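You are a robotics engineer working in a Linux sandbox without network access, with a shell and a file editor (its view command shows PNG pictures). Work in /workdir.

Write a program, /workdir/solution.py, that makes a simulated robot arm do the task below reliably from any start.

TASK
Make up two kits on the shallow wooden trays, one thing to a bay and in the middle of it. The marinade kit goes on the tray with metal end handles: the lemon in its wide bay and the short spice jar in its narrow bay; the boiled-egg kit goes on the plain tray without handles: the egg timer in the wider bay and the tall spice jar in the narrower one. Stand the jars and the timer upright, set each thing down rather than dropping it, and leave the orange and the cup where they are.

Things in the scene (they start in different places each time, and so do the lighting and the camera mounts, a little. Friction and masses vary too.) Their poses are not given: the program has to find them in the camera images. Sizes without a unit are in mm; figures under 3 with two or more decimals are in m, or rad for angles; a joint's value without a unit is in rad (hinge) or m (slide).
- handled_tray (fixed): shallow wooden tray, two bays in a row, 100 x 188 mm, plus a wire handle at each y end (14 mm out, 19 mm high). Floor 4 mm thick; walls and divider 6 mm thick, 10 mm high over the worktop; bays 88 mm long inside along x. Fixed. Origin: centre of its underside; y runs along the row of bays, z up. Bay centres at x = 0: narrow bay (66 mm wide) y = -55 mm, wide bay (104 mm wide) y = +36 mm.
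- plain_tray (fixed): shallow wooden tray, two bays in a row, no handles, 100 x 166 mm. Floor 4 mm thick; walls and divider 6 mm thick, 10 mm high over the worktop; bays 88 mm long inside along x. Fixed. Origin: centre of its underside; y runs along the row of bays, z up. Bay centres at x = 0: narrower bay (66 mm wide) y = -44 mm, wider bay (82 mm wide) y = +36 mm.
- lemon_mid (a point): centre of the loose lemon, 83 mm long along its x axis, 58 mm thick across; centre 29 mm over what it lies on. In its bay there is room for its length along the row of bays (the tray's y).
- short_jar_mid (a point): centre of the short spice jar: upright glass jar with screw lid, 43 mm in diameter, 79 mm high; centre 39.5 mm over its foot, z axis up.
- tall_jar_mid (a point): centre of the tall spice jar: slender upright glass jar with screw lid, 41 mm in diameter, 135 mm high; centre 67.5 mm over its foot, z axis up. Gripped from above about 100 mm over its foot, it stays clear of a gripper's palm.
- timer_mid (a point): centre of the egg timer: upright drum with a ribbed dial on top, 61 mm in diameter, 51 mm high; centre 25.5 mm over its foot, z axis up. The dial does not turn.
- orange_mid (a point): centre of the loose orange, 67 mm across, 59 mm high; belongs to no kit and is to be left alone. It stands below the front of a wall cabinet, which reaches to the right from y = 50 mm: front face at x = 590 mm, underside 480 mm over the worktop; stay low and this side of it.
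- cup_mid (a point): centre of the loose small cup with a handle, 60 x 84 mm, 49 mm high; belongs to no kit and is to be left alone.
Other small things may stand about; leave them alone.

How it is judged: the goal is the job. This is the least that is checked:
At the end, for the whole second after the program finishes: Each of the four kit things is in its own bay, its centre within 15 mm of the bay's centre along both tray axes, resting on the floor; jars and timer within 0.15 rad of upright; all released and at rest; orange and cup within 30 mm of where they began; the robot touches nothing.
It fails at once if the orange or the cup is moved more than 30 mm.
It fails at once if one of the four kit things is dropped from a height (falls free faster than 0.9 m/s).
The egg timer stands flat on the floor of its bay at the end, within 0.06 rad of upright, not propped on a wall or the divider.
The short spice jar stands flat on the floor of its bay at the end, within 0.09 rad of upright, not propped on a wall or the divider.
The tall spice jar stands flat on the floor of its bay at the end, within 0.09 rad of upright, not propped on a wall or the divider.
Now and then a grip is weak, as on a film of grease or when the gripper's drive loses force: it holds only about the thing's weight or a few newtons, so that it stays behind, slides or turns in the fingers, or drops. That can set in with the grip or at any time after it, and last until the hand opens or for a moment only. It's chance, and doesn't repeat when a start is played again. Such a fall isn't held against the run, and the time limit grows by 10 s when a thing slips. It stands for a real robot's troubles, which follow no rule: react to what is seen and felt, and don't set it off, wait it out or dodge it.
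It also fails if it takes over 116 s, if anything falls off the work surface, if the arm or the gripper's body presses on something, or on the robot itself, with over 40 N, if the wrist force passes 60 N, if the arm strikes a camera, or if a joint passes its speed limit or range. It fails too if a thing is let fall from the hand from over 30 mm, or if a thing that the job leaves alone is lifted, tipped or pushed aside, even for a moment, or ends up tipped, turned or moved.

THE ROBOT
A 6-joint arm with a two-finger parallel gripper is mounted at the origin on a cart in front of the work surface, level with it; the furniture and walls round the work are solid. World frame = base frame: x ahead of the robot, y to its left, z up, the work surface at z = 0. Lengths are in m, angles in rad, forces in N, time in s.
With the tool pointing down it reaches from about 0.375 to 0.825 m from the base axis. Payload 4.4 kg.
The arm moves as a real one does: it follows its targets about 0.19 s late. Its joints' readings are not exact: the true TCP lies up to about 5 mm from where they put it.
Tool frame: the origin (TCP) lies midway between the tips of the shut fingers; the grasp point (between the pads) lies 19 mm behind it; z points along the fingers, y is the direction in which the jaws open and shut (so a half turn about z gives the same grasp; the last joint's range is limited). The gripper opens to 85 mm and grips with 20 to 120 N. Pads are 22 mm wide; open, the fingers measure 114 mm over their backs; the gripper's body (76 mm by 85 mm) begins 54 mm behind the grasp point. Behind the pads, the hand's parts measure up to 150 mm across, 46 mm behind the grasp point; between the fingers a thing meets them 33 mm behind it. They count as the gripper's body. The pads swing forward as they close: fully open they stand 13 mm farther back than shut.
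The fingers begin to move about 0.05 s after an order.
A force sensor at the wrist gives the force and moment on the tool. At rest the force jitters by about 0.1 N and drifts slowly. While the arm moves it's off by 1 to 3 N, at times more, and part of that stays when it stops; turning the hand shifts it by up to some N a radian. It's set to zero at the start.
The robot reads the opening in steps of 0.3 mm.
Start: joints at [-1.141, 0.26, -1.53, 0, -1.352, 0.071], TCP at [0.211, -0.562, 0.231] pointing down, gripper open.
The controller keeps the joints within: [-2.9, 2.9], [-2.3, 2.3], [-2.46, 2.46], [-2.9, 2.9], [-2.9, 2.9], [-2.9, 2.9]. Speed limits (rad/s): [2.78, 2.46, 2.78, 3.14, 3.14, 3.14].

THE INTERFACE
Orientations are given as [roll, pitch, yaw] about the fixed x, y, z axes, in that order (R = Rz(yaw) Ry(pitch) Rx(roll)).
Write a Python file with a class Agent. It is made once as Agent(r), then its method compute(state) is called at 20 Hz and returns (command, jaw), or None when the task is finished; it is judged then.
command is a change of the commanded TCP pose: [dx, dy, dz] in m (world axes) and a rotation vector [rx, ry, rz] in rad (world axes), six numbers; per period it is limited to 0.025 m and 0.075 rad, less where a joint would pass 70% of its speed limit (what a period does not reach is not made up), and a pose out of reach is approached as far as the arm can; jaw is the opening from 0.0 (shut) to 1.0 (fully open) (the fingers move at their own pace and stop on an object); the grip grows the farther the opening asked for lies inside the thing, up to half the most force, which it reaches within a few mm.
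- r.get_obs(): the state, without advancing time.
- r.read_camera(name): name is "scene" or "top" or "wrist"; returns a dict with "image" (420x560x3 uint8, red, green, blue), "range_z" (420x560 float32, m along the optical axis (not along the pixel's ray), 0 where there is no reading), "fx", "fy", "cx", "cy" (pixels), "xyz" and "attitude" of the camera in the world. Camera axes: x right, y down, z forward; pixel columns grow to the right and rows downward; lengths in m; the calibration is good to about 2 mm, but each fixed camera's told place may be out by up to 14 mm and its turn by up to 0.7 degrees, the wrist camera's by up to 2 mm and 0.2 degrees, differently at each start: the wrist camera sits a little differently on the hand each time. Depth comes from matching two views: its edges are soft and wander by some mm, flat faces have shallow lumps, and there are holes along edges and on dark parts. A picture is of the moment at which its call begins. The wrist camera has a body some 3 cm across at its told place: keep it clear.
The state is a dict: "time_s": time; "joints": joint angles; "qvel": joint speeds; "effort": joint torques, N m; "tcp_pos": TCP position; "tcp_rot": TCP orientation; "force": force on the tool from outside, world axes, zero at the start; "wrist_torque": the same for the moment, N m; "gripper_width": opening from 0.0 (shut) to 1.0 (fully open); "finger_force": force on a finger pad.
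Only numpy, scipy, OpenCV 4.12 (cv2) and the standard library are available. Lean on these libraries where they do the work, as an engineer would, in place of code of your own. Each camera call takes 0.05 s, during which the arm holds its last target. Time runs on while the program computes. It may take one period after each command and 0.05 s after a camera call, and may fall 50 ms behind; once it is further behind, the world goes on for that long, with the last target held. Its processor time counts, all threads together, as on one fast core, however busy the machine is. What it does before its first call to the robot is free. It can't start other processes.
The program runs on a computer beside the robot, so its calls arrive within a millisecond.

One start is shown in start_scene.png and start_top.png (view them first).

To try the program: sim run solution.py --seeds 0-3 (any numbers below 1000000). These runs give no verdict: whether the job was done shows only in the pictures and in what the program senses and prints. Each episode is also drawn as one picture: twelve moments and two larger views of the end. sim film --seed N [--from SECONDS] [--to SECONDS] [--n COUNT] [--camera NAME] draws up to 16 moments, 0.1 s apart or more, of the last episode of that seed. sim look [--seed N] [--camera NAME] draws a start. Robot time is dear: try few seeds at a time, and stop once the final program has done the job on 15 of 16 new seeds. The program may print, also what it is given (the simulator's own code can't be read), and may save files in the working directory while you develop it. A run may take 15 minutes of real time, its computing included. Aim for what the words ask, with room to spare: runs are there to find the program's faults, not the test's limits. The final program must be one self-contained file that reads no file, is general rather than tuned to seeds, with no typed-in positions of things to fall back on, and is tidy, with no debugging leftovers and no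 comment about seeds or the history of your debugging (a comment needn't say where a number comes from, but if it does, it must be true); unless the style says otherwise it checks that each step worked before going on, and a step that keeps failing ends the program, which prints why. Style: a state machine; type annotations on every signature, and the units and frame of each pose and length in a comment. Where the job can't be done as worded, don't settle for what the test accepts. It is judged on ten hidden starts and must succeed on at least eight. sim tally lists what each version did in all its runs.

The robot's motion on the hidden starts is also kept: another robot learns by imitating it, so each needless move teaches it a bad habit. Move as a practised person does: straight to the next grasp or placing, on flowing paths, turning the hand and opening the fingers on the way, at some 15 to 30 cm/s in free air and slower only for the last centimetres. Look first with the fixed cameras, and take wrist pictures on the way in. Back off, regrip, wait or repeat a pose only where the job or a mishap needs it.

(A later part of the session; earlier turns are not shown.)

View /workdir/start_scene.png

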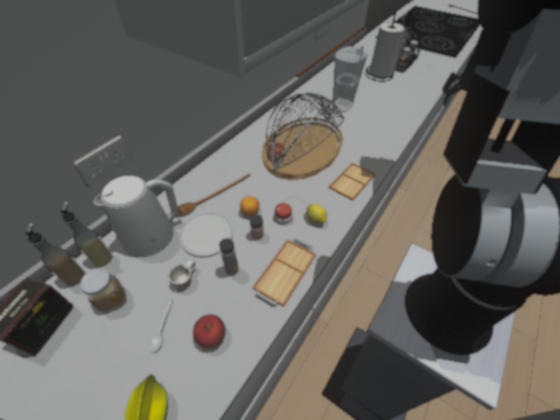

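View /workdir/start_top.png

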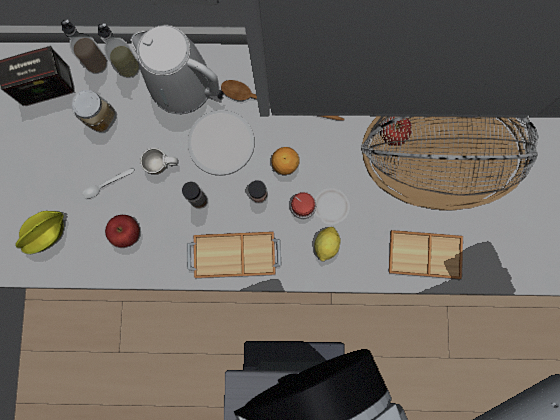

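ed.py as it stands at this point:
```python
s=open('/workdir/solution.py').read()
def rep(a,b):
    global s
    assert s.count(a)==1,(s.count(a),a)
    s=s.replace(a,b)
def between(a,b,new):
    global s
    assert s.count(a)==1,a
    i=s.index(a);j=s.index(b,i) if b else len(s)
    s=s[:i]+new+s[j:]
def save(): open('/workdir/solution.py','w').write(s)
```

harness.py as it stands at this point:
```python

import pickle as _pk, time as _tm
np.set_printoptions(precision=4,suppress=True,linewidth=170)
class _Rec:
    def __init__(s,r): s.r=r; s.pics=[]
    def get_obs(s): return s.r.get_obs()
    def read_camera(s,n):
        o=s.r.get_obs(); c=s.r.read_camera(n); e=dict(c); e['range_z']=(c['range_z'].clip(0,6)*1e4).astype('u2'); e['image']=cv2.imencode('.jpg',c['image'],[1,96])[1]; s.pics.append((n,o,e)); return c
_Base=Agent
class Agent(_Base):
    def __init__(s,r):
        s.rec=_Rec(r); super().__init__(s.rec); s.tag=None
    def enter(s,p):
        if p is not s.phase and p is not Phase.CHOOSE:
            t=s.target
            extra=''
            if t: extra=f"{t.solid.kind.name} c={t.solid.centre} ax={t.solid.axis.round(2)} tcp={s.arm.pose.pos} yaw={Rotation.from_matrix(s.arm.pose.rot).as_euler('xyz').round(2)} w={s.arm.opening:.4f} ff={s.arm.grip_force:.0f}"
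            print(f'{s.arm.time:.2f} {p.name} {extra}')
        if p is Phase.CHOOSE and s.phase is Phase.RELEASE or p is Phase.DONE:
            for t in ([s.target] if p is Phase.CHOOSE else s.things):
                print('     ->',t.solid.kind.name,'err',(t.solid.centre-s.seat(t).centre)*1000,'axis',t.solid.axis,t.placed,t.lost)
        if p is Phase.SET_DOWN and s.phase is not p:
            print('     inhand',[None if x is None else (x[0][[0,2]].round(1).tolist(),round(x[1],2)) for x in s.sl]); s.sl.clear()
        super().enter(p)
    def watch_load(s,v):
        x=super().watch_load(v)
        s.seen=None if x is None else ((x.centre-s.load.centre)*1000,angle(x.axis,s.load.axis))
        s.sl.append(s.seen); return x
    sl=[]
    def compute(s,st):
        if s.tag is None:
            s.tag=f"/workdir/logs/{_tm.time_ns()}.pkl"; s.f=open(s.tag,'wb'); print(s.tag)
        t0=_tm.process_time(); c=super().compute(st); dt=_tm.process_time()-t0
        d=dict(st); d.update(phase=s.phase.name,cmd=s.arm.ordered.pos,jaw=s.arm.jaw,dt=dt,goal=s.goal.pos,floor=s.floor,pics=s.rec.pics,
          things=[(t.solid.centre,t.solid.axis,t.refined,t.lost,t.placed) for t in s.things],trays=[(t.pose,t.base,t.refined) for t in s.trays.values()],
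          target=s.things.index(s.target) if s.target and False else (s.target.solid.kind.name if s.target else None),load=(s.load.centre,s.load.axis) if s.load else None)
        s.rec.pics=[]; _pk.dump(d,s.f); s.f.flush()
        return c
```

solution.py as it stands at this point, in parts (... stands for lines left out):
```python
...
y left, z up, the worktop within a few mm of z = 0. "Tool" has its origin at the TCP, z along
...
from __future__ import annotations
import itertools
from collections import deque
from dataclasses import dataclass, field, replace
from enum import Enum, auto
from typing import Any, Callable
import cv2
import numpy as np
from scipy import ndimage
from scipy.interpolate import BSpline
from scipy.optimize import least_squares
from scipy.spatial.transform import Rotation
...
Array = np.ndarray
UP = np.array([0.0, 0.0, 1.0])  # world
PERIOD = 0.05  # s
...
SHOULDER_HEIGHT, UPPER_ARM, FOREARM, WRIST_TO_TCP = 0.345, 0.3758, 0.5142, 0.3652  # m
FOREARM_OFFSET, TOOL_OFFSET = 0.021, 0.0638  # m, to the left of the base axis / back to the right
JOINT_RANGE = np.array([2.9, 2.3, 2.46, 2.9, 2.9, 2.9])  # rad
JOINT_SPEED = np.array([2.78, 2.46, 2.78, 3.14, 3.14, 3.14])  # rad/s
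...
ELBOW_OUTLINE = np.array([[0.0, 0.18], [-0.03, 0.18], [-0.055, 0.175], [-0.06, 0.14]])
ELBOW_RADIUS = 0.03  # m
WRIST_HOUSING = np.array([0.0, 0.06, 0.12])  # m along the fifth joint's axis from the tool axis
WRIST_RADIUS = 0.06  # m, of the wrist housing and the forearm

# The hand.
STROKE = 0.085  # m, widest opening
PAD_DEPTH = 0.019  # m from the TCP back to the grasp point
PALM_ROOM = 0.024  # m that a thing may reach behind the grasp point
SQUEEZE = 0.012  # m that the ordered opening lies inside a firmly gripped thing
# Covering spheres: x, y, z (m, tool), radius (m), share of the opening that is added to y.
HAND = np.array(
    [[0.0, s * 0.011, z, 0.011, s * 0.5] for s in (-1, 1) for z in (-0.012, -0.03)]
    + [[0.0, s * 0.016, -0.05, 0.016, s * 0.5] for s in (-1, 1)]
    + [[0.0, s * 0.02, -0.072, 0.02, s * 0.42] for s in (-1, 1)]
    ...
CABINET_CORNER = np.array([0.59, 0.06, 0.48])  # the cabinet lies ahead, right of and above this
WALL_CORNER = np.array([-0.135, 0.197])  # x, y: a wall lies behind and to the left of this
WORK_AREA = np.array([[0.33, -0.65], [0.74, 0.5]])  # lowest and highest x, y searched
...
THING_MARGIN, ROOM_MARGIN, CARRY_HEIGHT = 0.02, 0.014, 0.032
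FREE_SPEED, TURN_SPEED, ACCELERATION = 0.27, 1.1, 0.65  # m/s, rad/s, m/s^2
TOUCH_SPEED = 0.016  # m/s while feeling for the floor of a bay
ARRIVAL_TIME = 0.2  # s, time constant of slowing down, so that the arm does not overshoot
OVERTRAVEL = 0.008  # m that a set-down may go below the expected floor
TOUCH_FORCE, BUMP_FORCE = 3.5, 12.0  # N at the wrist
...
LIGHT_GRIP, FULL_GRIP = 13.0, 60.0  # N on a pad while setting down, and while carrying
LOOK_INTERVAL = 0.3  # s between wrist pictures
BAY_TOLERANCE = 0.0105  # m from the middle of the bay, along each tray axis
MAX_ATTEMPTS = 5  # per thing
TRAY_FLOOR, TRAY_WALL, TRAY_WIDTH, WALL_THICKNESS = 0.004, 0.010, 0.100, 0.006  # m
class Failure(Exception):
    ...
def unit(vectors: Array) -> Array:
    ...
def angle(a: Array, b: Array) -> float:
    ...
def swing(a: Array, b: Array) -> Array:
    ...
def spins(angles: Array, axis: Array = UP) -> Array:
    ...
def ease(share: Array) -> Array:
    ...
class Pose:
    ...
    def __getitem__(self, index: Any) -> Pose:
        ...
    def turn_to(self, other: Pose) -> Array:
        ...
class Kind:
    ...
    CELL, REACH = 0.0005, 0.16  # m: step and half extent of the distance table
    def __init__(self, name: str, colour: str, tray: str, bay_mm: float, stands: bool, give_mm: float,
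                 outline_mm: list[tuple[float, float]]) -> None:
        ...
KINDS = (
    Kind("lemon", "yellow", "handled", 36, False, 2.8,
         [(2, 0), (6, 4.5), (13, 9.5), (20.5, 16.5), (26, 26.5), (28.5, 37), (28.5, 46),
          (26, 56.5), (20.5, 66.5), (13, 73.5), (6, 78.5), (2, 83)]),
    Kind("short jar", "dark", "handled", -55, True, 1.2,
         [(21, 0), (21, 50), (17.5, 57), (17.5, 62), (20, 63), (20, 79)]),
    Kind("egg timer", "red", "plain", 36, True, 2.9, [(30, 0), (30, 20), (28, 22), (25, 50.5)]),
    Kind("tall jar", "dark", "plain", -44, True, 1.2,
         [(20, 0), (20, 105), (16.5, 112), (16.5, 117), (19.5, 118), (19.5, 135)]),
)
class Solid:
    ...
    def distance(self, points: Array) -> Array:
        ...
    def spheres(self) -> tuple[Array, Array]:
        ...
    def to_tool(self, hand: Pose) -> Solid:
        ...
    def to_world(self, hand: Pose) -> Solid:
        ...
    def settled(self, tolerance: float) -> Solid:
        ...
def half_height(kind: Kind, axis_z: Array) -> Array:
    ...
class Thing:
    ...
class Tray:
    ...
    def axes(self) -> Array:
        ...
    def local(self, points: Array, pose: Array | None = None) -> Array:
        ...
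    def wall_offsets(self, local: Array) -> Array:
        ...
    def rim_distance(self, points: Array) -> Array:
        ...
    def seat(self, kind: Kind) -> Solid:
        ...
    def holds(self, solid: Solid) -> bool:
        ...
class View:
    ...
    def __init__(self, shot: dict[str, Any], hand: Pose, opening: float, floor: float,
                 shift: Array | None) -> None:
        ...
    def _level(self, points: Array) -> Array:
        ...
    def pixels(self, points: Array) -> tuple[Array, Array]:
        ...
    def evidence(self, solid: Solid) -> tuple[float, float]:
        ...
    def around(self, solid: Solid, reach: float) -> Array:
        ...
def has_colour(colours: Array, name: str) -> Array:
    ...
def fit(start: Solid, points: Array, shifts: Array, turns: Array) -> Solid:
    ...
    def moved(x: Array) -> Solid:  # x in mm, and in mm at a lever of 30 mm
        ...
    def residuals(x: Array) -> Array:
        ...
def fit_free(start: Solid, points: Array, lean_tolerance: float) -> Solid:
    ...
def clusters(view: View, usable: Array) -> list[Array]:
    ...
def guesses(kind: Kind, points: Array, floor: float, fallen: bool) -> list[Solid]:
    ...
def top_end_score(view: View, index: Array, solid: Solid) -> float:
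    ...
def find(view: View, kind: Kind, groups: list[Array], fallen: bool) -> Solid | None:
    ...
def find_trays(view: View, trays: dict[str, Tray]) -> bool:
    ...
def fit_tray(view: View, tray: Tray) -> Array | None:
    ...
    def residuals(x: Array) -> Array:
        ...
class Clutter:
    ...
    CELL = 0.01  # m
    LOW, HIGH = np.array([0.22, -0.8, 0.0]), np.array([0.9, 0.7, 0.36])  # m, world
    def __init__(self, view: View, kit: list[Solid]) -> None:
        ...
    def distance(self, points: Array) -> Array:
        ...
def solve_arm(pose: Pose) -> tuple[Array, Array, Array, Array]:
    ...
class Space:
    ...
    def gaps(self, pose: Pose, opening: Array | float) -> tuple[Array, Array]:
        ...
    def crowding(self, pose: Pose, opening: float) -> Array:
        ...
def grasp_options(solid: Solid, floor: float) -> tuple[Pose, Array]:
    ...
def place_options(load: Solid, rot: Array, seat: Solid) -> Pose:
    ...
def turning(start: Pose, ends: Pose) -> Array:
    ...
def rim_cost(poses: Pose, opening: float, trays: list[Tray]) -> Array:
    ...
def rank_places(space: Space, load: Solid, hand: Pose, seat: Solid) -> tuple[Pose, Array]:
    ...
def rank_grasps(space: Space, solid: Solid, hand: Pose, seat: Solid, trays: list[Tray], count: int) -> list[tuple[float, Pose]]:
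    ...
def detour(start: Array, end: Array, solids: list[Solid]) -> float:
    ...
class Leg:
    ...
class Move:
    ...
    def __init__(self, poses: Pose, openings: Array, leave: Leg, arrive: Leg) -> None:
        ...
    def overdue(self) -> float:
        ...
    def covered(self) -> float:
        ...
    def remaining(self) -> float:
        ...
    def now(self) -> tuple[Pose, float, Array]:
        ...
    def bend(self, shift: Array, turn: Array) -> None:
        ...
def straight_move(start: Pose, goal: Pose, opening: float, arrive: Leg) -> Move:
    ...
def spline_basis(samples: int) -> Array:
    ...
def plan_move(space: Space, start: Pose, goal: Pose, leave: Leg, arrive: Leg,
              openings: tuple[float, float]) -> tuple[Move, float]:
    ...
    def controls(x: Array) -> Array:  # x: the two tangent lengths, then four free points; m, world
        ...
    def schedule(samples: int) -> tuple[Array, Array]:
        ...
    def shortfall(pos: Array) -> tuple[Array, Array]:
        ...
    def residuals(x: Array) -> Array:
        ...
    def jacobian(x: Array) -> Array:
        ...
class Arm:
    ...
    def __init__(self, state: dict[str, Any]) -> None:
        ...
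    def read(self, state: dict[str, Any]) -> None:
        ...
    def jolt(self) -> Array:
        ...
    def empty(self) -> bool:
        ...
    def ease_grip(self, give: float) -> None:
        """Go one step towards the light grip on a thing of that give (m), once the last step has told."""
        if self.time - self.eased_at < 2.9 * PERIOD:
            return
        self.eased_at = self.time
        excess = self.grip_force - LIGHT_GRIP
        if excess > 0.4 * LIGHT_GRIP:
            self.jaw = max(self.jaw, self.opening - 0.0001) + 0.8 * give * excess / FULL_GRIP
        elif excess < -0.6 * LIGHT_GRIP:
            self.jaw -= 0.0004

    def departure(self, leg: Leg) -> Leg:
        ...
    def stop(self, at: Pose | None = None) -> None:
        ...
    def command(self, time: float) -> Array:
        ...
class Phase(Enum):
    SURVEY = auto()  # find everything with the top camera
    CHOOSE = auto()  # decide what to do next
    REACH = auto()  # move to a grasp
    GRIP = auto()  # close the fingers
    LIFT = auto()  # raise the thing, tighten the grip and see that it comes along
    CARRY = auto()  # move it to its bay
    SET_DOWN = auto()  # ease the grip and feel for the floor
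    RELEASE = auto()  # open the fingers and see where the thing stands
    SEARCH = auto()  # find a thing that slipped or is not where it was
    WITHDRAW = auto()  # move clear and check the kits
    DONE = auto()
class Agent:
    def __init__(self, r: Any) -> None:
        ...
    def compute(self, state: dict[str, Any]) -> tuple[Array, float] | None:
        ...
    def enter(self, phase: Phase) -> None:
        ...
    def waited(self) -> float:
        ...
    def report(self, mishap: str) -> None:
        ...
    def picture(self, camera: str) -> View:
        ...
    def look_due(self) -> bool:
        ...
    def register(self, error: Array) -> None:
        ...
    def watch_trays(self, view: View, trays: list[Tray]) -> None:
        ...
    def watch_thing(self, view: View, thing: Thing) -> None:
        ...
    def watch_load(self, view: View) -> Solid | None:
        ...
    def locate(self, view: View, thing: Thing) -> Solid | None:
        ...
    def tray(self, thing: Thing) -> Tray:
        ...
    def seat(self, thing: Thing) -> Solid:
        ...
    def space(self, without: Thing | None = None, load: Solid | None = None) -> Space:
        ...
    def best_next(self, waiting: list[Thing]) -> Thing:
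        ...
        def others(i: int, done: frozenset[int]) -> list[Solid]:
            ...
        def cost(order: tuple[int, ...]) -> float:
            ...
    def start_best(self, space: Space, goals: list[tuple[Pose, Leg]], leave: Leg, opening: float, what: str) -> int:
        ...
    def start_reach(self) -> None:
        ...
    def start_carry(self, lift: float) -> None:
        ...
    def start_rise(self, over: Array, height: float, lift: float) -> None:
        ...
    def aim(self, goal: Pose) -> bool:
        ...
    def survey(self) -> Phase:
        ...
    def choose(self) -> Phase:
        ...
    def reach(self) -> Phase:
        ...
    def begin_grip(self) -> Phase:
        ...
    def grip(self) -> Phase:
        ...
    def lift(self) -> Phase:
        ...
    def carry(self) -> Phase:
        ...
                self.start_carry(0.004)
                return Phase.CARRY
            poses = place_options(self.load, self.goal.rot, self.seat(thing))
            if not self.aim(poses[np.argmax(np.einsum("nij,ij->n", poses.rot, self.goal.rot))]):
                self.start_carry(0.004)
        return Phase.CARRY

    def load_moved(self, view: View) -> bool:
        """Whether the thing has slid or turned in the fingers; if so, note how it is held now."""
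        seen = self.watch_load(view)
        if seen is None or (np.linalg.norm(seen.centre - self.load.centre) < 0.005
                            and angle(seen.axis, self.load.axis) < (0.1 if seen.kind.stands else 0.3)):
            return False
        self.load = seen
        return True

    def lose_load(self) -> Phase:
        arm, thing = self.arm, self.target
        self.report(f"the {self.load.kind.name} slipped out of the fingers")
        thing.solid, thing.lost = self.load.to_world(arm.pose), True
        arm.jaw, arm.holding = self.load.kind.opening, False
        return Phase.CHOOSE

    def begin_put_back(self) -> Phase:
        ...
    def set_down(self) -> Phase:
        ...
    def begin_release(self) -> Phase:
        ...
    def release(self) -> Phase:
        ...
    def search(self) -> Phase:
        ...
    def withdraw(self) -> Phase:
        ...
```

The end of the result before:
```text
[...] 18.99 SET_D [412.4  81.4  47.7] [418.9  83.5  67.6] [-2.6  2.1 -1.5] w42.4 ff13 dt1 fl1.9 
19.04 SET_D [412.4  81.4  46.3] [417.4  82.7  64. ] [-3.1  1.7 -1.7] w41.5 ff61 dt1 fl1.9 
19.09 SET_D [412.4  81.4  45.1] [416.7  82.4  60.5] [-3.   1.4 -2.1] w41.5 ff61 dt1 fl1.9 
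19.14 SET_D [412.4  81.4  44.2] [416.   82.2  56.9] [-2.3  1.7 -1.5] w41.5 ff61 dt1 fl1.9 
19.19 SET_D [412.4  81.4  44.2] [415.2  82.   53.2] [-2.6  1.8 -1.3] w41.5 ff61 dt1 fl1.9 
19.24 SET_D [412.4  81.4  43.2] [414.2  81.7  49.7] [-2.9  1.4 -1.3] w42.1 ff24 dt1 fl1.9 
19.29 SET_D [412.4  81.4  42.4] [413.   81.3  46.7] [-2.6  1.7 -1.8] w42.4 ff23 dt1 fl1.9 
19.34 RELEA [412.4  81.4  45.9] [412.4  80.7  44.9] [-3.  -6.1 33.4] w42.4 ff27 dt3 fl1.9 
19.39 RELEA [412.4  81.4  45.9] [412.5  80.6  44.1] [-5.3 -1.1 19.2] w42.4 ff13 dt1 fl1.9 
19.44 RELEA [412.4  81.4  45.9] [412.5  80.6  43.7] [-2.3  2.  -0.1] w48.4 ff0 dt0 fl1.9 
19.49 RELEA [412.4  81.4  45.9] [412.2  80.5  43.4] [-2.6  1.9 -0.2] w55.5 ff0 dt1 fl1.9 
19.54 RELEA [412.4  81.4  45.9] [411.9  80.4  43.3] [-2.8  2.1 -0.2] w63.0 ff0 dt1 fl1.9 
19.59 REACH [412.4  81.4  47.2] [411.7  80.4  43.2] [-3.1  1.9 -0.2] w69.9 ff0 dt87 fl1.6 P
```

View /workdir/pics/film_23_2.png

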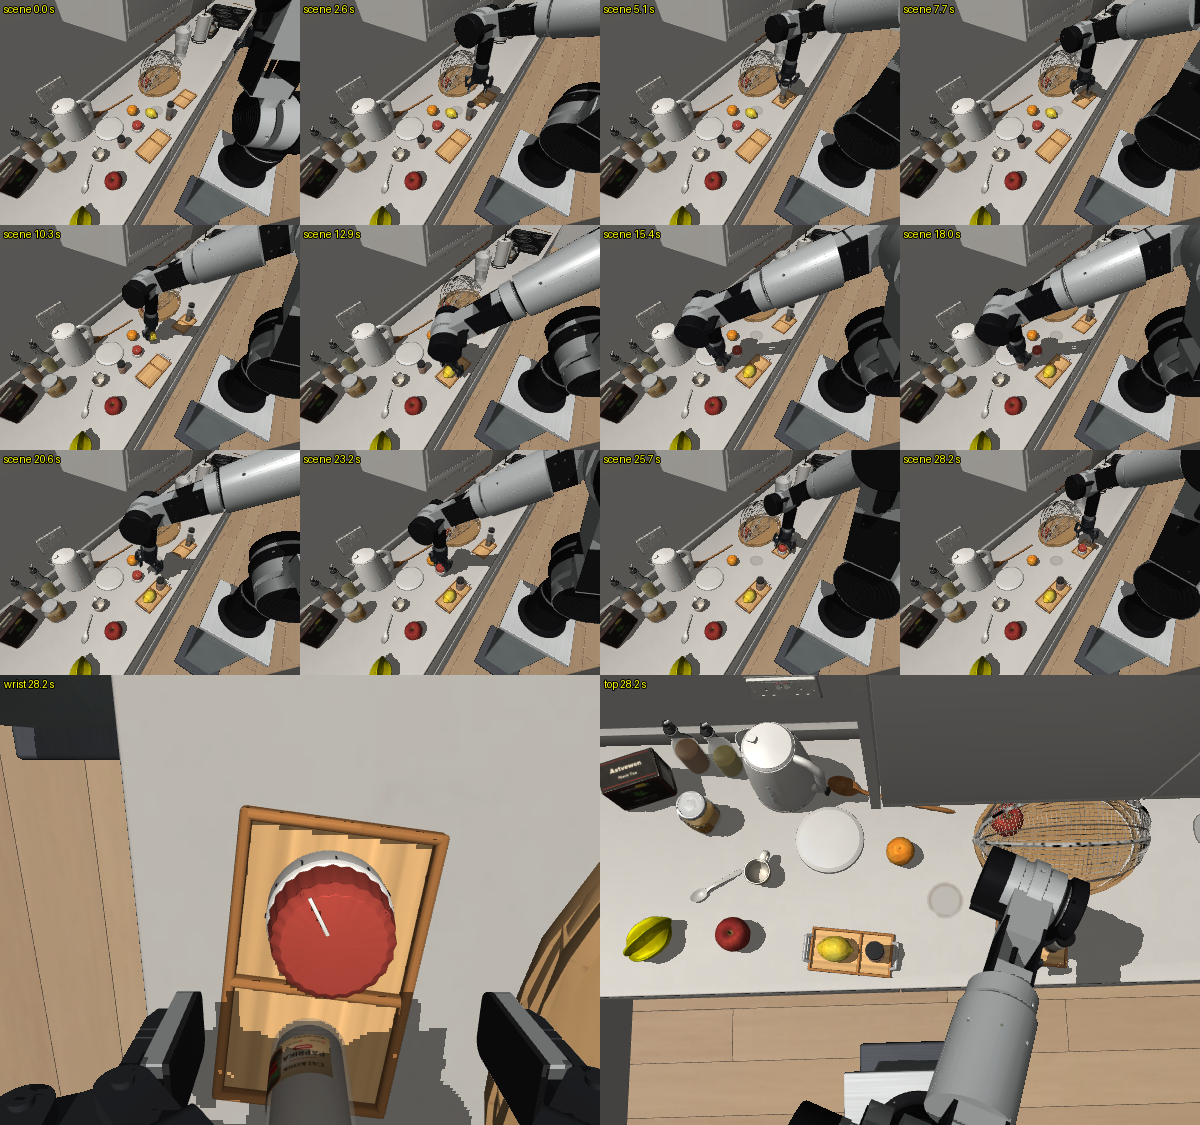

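```bash
cd /workdir; python3 - <<'E'
from ed import *
rep("PALM_ROOM = 0.024","PALM_ROOM = 0.026")
rep("excess = self.grip_force - LIGHT_GRIP","excess = min(self.grip_force, FULL_GRIP) - LIGHT_GRIP")
between("    def load_moved(self","    def lose_load(",'''    def load_moved(self, view: View) -> bool:
        """Keep track of how the thing is held; True if it has slid or turned more than a little."""
        seen = self.watch_load(view)
        if seen is None:
            return False
        slid = np.linalg.norm(seen.centre - self.load.centre)  # m
        turned = angle(seen.axis, self.load.axis) > (0.09 if seen.kind.stands else 0.35)
        if turned or slid > 0.0025:
            self.load = replace(seen, axis=seen.axis if turned else self.load.axis)
        return bool(turned or slid > 0.006)

''')
save()
h=open('harness.py').read()
h=h.replace("if p is not s.phase and p is not Phase.CHOOSE:","if p is not s.phase and p.name not in ('CHOOSE','GRIP','CARRY','SET_DOWN','WITHDRAW'):")
h=h.replace("            print('     inhand',[None if x is None else (x[0][[0,2]].round(1).tolist(),round(x[1],2)) for x in s.sl]); s.sl.clear()","""            if any(x is None or abs(x[0]).max()>2 for x in s.sl): print('     inhand',[None if x is None else (x[0][[0,2]].round(1).tolist(),round(x[1],2)) for x in s.sl])
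            s.sl.clear()""")
h=h.replace("if p is Phase.CHOOSE and s.phase is Phase.RELEASE or p is Phase.DONE:","if p is Phase.CHOOSE and s.phase is Phase.RELEASE and not s.target.placed or p is Phase.DONE:")
h=h.replace("c={t.solid.centre} ax","c={t.solid.centre.round(3)} ax").replace("tcp={s.arm.pose.pos}","tcp={s.arm.pose.pos.round(3)}").replace("*1000,'axis',t.solid.axis,","*1000//1,'axis',t.solid.axis.round(2),")
open('harness.py','w').write(h)
E
cat > go.sh <<'E'
cat solution.py harness.py $2 > dev.py; sim run dev.py --seeds $1 > out.txt; python3 - <<'P'
import re
for b in re.split(r'(?m)^(?=seed \d+:)',open('out.txt').read()):
    L=b.splitlines()
    if not L: continue
    if re.search(r'\d s: [a-z]|Giving|stopped|Traceback',b): print('\n'.join(l for l in L if 'drawn' not in l))
    else: print('\n'.join(l for l in L if re.search('^seed \d+:|peaks|logs|inhand|->',l)))
P
grep drawn out.txt | tail -1
E
sh go.sh 4-11 2>/dev/null
```

```text
seed 4: ran (27.13 s, 0.33 s of it while the program computed)
  peaks (forces smoothed over 0.04 s; joint_speed as a share of its limit): {'wrist_N': 26.57, 'joint_speed': 0.38}
    /workdir/logs/1799222726459984605.pkl
         -> lemon err [ 0. -2.  0.] axis [0.13 0.99 0.  ] True False
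         -> short jar err [ 2. -2. -1.] axis [0. 0. 1.] True False
         -> egg timer err [-1. -2. -2.] axis [0. 0. 1.] True False
         -> tall jar err [ 0. -1. -1.] axis [0. 0. 1.] True False
seed 5: ran (27.93 s, 0.38 s of it while the program computed)
  peaks (forces smoothed over 0.04 s; joint_speed as a share of its limit): {'wrist_N': 24.26, 'joint_speed': 0.43}
    /workdir/logs/1799222726489837280.pkl
         -> lemon err [-1. -1.  1.] axis [-0.07 -1.    0.  ] True False
         -> short jar err [ 0. -2. -1.] axis [0. 0. 1.] True False
         -> egg timer err [ 0. -1. -2.] axis [0. 0. 1.] True False
         -> tall jar err [ 0. -2. -1.] axis [0. 0. 1.] True False
seed 6: ran (27.83 s, 0.33 s of it while the program computed)
  peaks (forces smoothed over 0.04 s; joint_speed as a share of its limit): {'wrist_N': 22.56, 'joint_speed': 0.55}
  printed:
    /workdir/logs/1799222726444147362.pkl
    0.00 REACH short jar c=[ 0.539 -0.01   0.04 ] ax=[0. 0. 1.] tcp=[ 0.211 -0.561  0.231] yaw=[ 3.14  0.   -1.21] w=0.0851 ff=0
    4.26 LIFT short jar c=[ 0.543 -0.015  0.043] ax=[0. 0. 1.] tcp=[ 0.543 -0.014  0.038] yaw=[-3.14 -0.   -0.26] w=0.0424 ff=13
    6.66 RELEASE short jar c=[0.421 0.082 0.046] ax=[-0.01 -0.    1.  ] tcp=[0.421 0.082 0.041] yaw=[-3.14 -0.01 -0.26] w=0.0424 ff=13
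    6.91 REACH egg timer c=[0.538 0.106 0.025] ax=[0. 0. 1.] tcp=[0.42  0.082 0.039] yaw=[-3.14 -0.   -0.26] w=0.0699 ff=0
    9.68 LIFT egg timer c=[0.538 0.106 0.028] ax=[0. 0. 1.] tcp=[0.539 0.106 0.014] yaw=[-3.14 -0.   -0.52] w=0.0567 ff=7
    10.4 s: the egg timer has moved in the fingers.
         inhand [([-0.2, 0.8], 0.01), ([-0.4, 9.8], 0.01), ([-0.1, 0.0], 0.01), ([0.0, -0.0], 0.01), ([-0.0, 0.0], 0.0), ([0.0, 0.0], 0.01)]
    12.78 RELEASE egg timer c=[ 0.441 -0.242  0.031] ax=[-0.  0.  1.] tcp=[ 0.442 -0.243  0.026] yaw=[-3.14 -0.01 -0.52] w=0.0549 ff=17
    13.03 REACH lemon c=[ 0.422 -0.08   0.028] ax=[ 0.9  -0.43  0.  ] tcp=[ 0.442 -0.242  0.025] yaw=[-3.14 -0.   -0.52] w=0.0812 ff=0
    15.28 LIFT lemon c=[ 0.421 -0.08   0.033] ax=[ 0.89 -0.46  0.  ] tcp=[ 0.421 -0.08   0.016] yaw=[ 3.14 -0.   -0.48] w=0.0567 ff=5
    18.13 RELEASE lemon c=[0.422 0.175 0.037] ax=[-0.03 -1.   -0.  ] tcp=[0.422 0.175 0.02 ] yaw=[-3.14  0.   -1.61] w=0.0561 ff=15
    18.38 REACH tall jar c=[0.54  0.208 0.068] ax=[0. 0. 1.] tcp=[0.421 0.175 0.019] yaw=[-3.14  0.   -1.61] w=0.0821 ff=0
    20.88 LIFT tall jar c=[0.54  0.211 0.071] ax=[0. 0. 1.] tcp=[0.542 0.21  0.095] yaw=[-3.14 -0.   -1.57] w=0.0406 ff=14
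    23.5 s: the tall jar has moved in the fingers.
         inhand [([-0.4, 0.3], 0.0), ([-0.3, 0.4], 0.0), ([-0.2, 0.3], 0.01), ([-0.2, 0.4], 0.01), ([-0.3, 0.3], 0.0), ([-0.2, 0.3], 0.01), ([-0.3, 0.3], 0.01), ([-0.1, 6.1], 0.01), ([-0.1, -0.0], 0.01)]
    24.93 RELEASE tall jar c=[ 0.437 -0.322  0.074] ax=[-0.  0.  1.] tcp=[ 0.437 -0.322  0.105] yaw=[-3.14 -0.   -1.57] w=0.0406 ff=13
    26.48 DONE tall jar c=[ 0.435 -0.322  0.075] ax=[0. 0. 1.] tcp=[ 0.436 -0.322  0.181] yaw=[ 3.14 -0.   -1.57] w=0.0720 ff=0
         -> lemon err [-1.  0.  0.] axis [-0.01 -1.    0.  ] True False
         -> short jar err [ 2. -3. -1.] axis [0. 0. 1.] True False
         -> egg timer err [-1. -1. -2.] axis [0. 0. 1.] True False
         -> tall jar err [-2. -2. -1.] axis [0. 0. 1.] True False
    Both kits are made up after 26.5 s.
seed 7: ran (25.87 s, 0.33 s of it while the program computed)
  peaks (forces smoothed over 0.04 s; joint_speed as a share of its limit): {'wrist_N': 22.11, 'joint_speed': 0.38}
    /workdir/logs/1799222726505066323.pkl
         -> lemon err [-1.  0.  1.] axis [-0.09 -1.    0.  ] True False
         -> short jar err [ 2. -3. -1.] axis [0. 0. 1.] True False
         -> egg timer err [-2. -2. -2.] axis [0. 0. 1.] True False
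         -> tall jar err [-1. -1. -1.] axis [0. 0. 1.] True False
seed 8: ran (27.0 s, 0.3 s of it while the program computed)
  peaks (forces smoothed over 0.04 s; joint_speed as a share of its limit): {'wrist_N': 27.05, 'joint_speed': 0.55}
    /workdir/logs/1799222776579636899.pkl
         inhand [([-0.1, 0.6], 0.01), ([-0.1, 0.6], 0.01), ([-0.0, 5.4], 0.0), ([0.1, -0.0], 0.0), ([0.0, 0.0], 0.0), ([0.1, -0.0], 0.0), ([0.1, 0.0], 0.0), ([0.1, -0.0], 0.0)]
         -> lemon err [1. 0. 0.] axis [ 0.07 -1.    0.  ] True False
         -> short jar err [ 0. -1. -1.] axis [0. 0. 1.] True False
         -> egg timer err [-1. -2. -2.] axis [0. 0. 1.] True False
         -> tall jar err [ 0. -1. -1.] axis [0. 0. 1.] True False
seed 9: ran (26.72 s, 0.38 s of it while the program computed)
  peaks (forces smoothed over 0.04 s; joint_speed as a share of its limit): {'wrist_N': 23.37, 'joint_speed': 0.29}
    /workdir/logs/1799222777831695065.pkl
         -> lemon err [-1. -3.  0.] axis [ 0.06 -1.    0.  ] True False
         -> short jar err [-1. -3. -1.] axis [0. 0. 1.] True False
         -> egg timer err [-1. -1. -2.] axis [0. 0. 1.] True False
         -> tall jar err [-4. -2. -1.] axis [0. 0. 1.] True False
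seed 10: ran (26.9 s, 0.3 s of it while the program computed)
  peaks (forces smoothed over 0.04 s; joint_speed as a share of its limit): {'wrist_N': 24.97, 'joint_speed': 0.42}
    /workdir/logs/1799222780251115990.pkl
         -> lemon err [-1. -2.  1.] axis [0.11 0.99 0.  ] True False
         -> short jar err [-1.  3. -1.] axis [0. 0. 1.] True False
         -> egg timer err [-1. -2. -2.] axis [0. 0. 1.] True False
         -> tall jar err [ 0. -1. -1.] axis [0. 0. 1.] True False
seed 11: ran (25.83 s, 0.33 s of it while the program computed)
  peaks (forces smoothed over 0.04 s; joint_speed as a share of its limit): {'wrist_N': 26.49, 'joint_speed': 0.32}
    /workdir/logs/1799222780270753040.pkl
         -> lemon err [ 2. -3.  0.] axis [0.14 0.99 0.  ] True False
         -> short jar err [ 3. -1. -2.] axis [0. 0. 1.] True False
         -> egg timer err [-2. -2. -3.] axis [0. 0. 1.] True False
         -> tall jar err [ 0. -1. -1.] axis [0. 0. 1.] True False
seed 11 drawn, picture: /workdir/pics/film_31_11.png
```

```bash
cd /workdir; cat > inj.py <<'E'

_B2=Agent
class Agent(_B2):
    rng=None; t0=None; until=-1
    def compute(s,st):
        c=super().compute(st)
        if c is None: return c
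        if s.rng is None: s.rng=np.random.default_rng(int(abs(s.things[0].solid.centre[0])*1e6)); s.done=set()
        n=s.target.solid.kind.name
        if s.phase is Phase.CARRY and n not in s.done:
            if s.t0 is None: s.t0=s.rng.uniform(.15,.9)
            so=s.load.to_world(s.arm.pose)
            if s.arm.move.covered/s.arm.move.arc[-1]>s.t0 and so.centre[2]-so.kind.rest_height<.04:
                s.done.add(n); s.t0=None; s.until=s.arm.time+.3; s.j=s.arm.opening+s.load.kind.give+.0008
                print('   INJECT %.2f'%s.arm.time,n,so.centre)
        if s.arm.time<s.until and s.arm.holding: return c[0],s.j/STROKE
        return c
E
sh go.sh 20-23 inj.py 2>/dev/null
```

```text
seed 20: stopped at 5.50 s: the force at the wrist passed 60 N (5.5 s, 0.26 s of it while the program computed)
  peaks (forces smoothed over 0.04 s; joint_speed as a share of its limit): {'wrist_N': 65.13, 'joint_speed': 0.25}
  printed:
    /workdir/logs/1799222879604964569.pkl
    0.00 REACH tall jar c=[ 0.427 -0.063  0.068] ax=[0. 0. 1.] tcp=[ 0.211 -0.561  0.231] yaw=[ 3.14  0.   -1.21] w=0.0851 ff=0
    3.71 LIFT tall jar c=[ 0.429 -0.063  0.07 ] ax=[0. 0. 1.] tcp=[ 0.429 -0.063  0.093] yaw=[-3.14 -0.   -1.05] w=0.0406 ff=14
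       INJECT 5.06 tall jar [0.4286 0.0751 0.1069]
    5.46 RELEASE tall jar c=[0.429 0.099 0.083] ax=[-0.01  0.    1.  ] tcp=[0.429 0.099 0.106] yaw=[-3.14 -0.   -1.05] w=0.0397 ff=58
seed 21: ran (32.38 s, 0.38 s of it while the program computed)
  peaks (forces smoothed over 0.04 s; joint_speed as a share of its limit): {'wrist_N': 59.57, 'joint_speed': 0.56}
  printed:
    /workdir/logs/1799222879582327245.pkl
    0.00 REACH tall jar c=[ 0.525 -0.015  0.068] ax=[0. 0. 1.] tcp=[ 0.211 -0.561  0.231] yaw=[ 3.14  0.   -1.21] w=0.0851 ff=0
    4.36 LIFT tall jar c=[ 0.523 -0.014  0.07 ] ax=[0. 0. 1.] tcp=[ 0.523 -0.014  0.093] yaw=[-3.14 -0.   -1.05] w=0.0409 ff=5
       INJECT 6.26 tall jar [ 0.424  -0.2811  0.1063]
    6.66 RELEASE tall jar c=[ 0.421 -0.308  0.084] ax=[0. 0. 1.] tcp=[ 0.421 -0.308  0.108] yaw=[ 3.14 -0.   -1.05] w=0.0397 ff=58
    6.91 REACH lemon c=[ 0.433 -0.073  0.028] ax=[0.94 0.34 0.  ] tcp=[ 0.422 -0.309  0.105] yaw=[ 3.14 -0.   -1.04] w=0.0672 ff=0
    9.93 LIFT lemon c=[ 0.436 -0.076  0.032] ax=[0.92 0.4  0.  ] tcp=[ 0.438 -0.076  0.017] yaw=[ 3.14 -0.    0.41] w=0.0561 ff=10
       INJECT 10.68 lemon [ 0.4365 -0.0682  0.0668]
    11.2 s: the lemon slipped out of the fingers.
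    11.22 SEARCH lemon c=[0.437 0.033 0.076] ax=[0.62 0.79 0.  ] tcp=[0.438 0.034 0.061] yaw=[ 3.13 -0.01  0.91] w=0.0448 ff=0
    13.32 REACH lemon c=[ 0.443 -0.104  0.029] ax=[ 0.82 -0.58  0.  ] tcp=[0.437 0.033 0.183] yaw=[-3.14 -0.    1.12] w=0.0851 ff=0
    16.33 LIFT lemon c=[ 0.442 -0.103  0.028] ax=[ 0.75 -0.66  0.  ] tcp=[ 0.442 -0.103  0.013] yaw=[-3.14 -0.    2.42] w=0.0585 ff=6
         inhand [([1.0, 1.2], 0.07), ([0.7, 1.2], 0.09), None, ([-2.5, 1.1], 0.28), ([-0.2, 0.0], 0.3), ([0.2, -0.1], 0.26), ([-0.1, 0.0], 0.29), ([0.1, 0.0], 0.27), ([0.1, -0.0], 0.26)]
    19.28 RELEASE lemon c=[0.432 0.183 0.032] ax=[-0.12 -0.99 -0.  ] tcp=[0.432 0.185 0.017] yaw=[ 3.14 -0.    1.45] w=0.0585 ff=9
    19.53 REACH short jar c=[0.54  0.109 0.04 ] ax=[0. 0. 1.] tcp=[0.431 0.185 0.015] yaw=[ 3.14 -0.    1.45] w=0.0839 ff=0
    21.78 LIFT short jar c=[0.54  0.11  0.042] ax=[0. 0. 1.] tcp=[0.541 0.11  0.038] yaw=[ 3.14 -0.    1.31] w=0.0424 ff=14
    23.93 RELEASE short jar c=[0.42  0.093 0.045] ax=[-0. -0.  1.] tcp=[0.421 0.093 0.042] yaw=[ 3.14 -0.01  1.31] w=0.0424 ff=13
    24.18 REACH egg timer c=[0.556 0.218 0.025] ax=[0. 0. 1.] tcp=[0.42  0.093 0.04 ] yaw=[ 3.14 -0.    1.31] w=0.0699 ff=0
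    26.73 LIFT egg timer c=[0.558 0.217 0.027] ax=[0. 0. 1.] tcp=[0.558 0.218 0.012] yaw=[ 3.14 -0.    1.31] w=0.0579 ff=9
       INJECT 29.18 egg timer [ 0.4321 -0.2013  0.0629]
    29.58 RELEASE egg timer c=[ 0.429 -0.228  0.04 ] ax=[ 0.01 -0.    1.  ] tcp=[ 0.429 -0.227  0.026] yaw=[-3.14 -0.    1.31] w=0.0540 ff=52
    31.03 DONE egg timer c=[ 0.431 -0.224  0.03 ] ax=[0. 0. 1.] tcp=[ 0.43  -0.228  0.092] yaw=[-3.14 -0.    1.31] w=0.0851 ff=0
         -> lemon err [ 1.  2. -3.] axis [-0.12 -0.99  0.  ] True False
         -> short jar err [ 1. -1. -1.] axis [0. 0. 1.] True False
         -> egg timer err [ 0.  5. -2.] axis [0. 0. 1.] True False
         -> tall jar err [-4.  4. -1.] axis [0. 0. 1.] True False
    Both kits are made up after 31.0 s.
seed 22: stopped at 31.74 s: the force at the wrist passed 60 N (31.74 s, 0.55 s of it while the program computed)
  peaks (forces smoothed over 0.04 s; joint_speed as a share of its limit): {'wrist_N': 62.64, 'joint_speed': 0.39}
  printed:
    /workdir/logs/1799222879662098654.pkl
    0.00 REACH short jar c=[ 0.517 -0.031  0.04 ] ax=[0. 0. 1.] tcp=[ 0.211 -0.561  0.231] yaw=[ 3.14  0.   -1.21] w=0.0851 ff=0
    4.03 LIFT short jar c=[ 0.525 -0.029  0.041] ax=[0. 0. 1.] tcp=[ 0.527 -0.029  0.037] yaw=[-3.14 -0.   -1.05] w=0.0424 ff=13
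       INJECT 5.72 short jar [ 0.4408 -0.2527  0.0789]
    6.03 RELEASE short jar c=[ 0.422 -0.309  0.07 ] ax=[ 0. -0.  1.] tcp=[ 0.422 -0.309  0.067] yaw=[ 3.14 -0.   -1.05] w=0.0439 ff=11
         -> short jar err [-1.  9. 25.] axis [ 0. -0.  1.] False True
    6.28 SEARCH short jar c=[ 0.422 -0.309  0.07 ] ax=[ 0. -0.  1.] tcp=[ 0.42  -0.318  0.063] yaw=[ 3.14 -0.   -1.05] w=0.0711 ff=0
    6.92 REACH short jar c=[ 0.421 -0.302  0.048] ax=[-0.   -0.19  0.98] tcp=[ 0.422 -0.319  0.068] yaw=[ 3.14 -0.   -1.05] w=0.0741 ff=0
    8.88 LIFT short jar c=[ 0.421 -0.302  0.048] ax=[ 0.   -0.19  0.98] tcp=[ 0.422 -0.301  0.044] yaw=[-3.05  0.16 -1.04] w=0.0424 ff=14
    10.58 RELEASE short jar c=[ 0.423 -0.319  0.045] ax=[-0.  0.  1.] tcp=[ 0.424 -0.319  0.041] yaw=[-3.14 -0.01 -1.05] w=0.0424 ff=13
    10.83 REACH egg timer c=[ 0.431 -0.068  0.025] ax=[0. 0. 1.] tcp=[ 0.424 -0.319  0.041] yaw=[-3.14 -0.01 -1.05] w=0.0699 ff=0
    13.59 LIFT egg timer c=[ 0.431 -0.064  0.025] ax=[0. 0. 1.] tcp=[ 0.431 -0.065  0.01 ] yaw=[ 3.14 -0.   -1.05] w=0.0573 ff=8
       INJECT 15.19 egg timer [0.4155 0.1432 0.064 ]
    15.64 RELEASE egg timer c=[0.414 0.169 0.037] ax=[0. 0. 1.] tcp=[0.414 0.169 0.021] yaw=[ 3.14 -0.   -1.05] w=0.0546 ff=52
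    15.89 REACH tall jar c=[0.543 0.207 0.068] ax=[0. 0. 1.] tcp=[0.415 0.17  0.02 ] yaw=[ 3.14 -0.   -1.05] w=0.0806 ff=0
    18.40 LIFT tall jar c=[0.542 0.207 0.069] ax=[0. 0. 1.] tcp=[0.544 0.207 0.093] yaw=[-3.14 -0.   -1.05] w=0.0406 ff=13
       INJECT 19.10 tall jar [0.5415 0.2055 0.1024]
    19.6 s: the tall jar slipped out of the fingers.
    19.60 SEARCH tall jar c=[0.471 0.131 0.113] ax=[ 0. -0.  1.] tcp=[0.472 0.13  0.143] yaw=[-3.14 -0.   -1.05] w=0.0293 ff=0
    22.10 REACH tall jar c=[0.541 0.197 0.069] ax=[0. 0. 1.] tcp=[0.54  0.196 0.184] yaw=[-3.14 -0.   -1.05] w=0.0720 ff=0
    24.00 LIFT tall jar c=[0.54  0.197 0.069] ax=[0. 0. 1.] tcp=[0.541 0.197 0.093] yaw=[-3.14 -0.   -1.05] w=0.0406 ff=14
         inhand [([-0.1, 0.4], 0.01), ([-0.2, 5.2], 0.01), None, ([-0.3, 0.3], 0.01), ([-0.3, 0.3], 0.01), ([-0.3, 0.3], 0.01), ([-0.3, 0.3], 0.01)]
    26.15 RELEASE tall jar c=[0.422 0.091 0.072] ax=[ 0. -0.  1.] tcp=[0.422 0.091 0.096] yaw=[ 3.14 -0.   -1.05] w=0.0403 ff=17
    26.40 REACH lemon c=[0.534 0.094 0.028] ax=[1.   0.01 0.  ] tcp=[0.422 0.092 0.096] yaw=[-3.14 -0.   -1.05] w=0.0681 ff=0
    29.25 LIFT lemon c=[0.536 0.093 0.032] ax=[ 1.   -0.04  0.  ] tcp=[0.536 0.093 0.016] yaw=[-3.14 -0.   -0.04] w=0.0561 ff=10
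       INJECT 31.30 lemon [ 0.4453 -0.1509  0.0675]
    31.5 s: the lemon has moved in the fingers.
         inhand [([-0.1, 1.5], 0.1), ([0.1, 1.5], 0.09), ([-0.0, 1.5], 0.09), ([-0.2, 1.5], 0.11), ([-0.0, 4.1], 0.0), ([1.6, -0.0], 0.15), ([1.5, 20.4], 0.26)]
    31.70 RELEASE lemon c=[ 0.418 -0.223  0.039] ax=[ 0.04 -1.   -0.  ] tcp=[ 0.418 -0.221  0.048] yaw=[-3.14 -0.   -1.53] w=0.0508 ff=46
seed 23: stopped at 5.75 s: the force at the wrist passed 60 N (5.75 s, 0.25 s of it while the program computed)
  peaks (forces smoothed over 0.04 s; joint_speed as a share of its limit): {'wrist_N': 62.76, 'joint_speed': 0.23}
  printed:
    /workdir/logs/1799222879720220941.pkl
    0.00 REACH egg timer c=[ 0.428 -0.078  0.025] ax=[0. 0. 1.] tcp=[ 0.211 -0.561  0.231] yaw=[ 3.14  0.   -1.21] w=0.0851 ff=0
    3.95 LIFT egg timer c=[ 0.429 -0.069  0.027] ax=[0. 0. 1.] tcp=[ 0.43  -0.069  0.01 ] yaw=[-3.14 -0.   -0.79] w=0.0579 ff=9
       INJECT 5.30 egg timer [ 0.4282 -0.2073  0.0641]
    5.70 RELEASE egg timer c=[ 0.428 -0.232  0.042] ax=[0. 0. 1.] tcp=[ 0.428 -0.233  0.025] yaw=[ 3.14 -0.   -0.78] w=0.0540 ff=35
4 run
seed 23 drawn, picture: /workdir/pics/film_35_23.png
```

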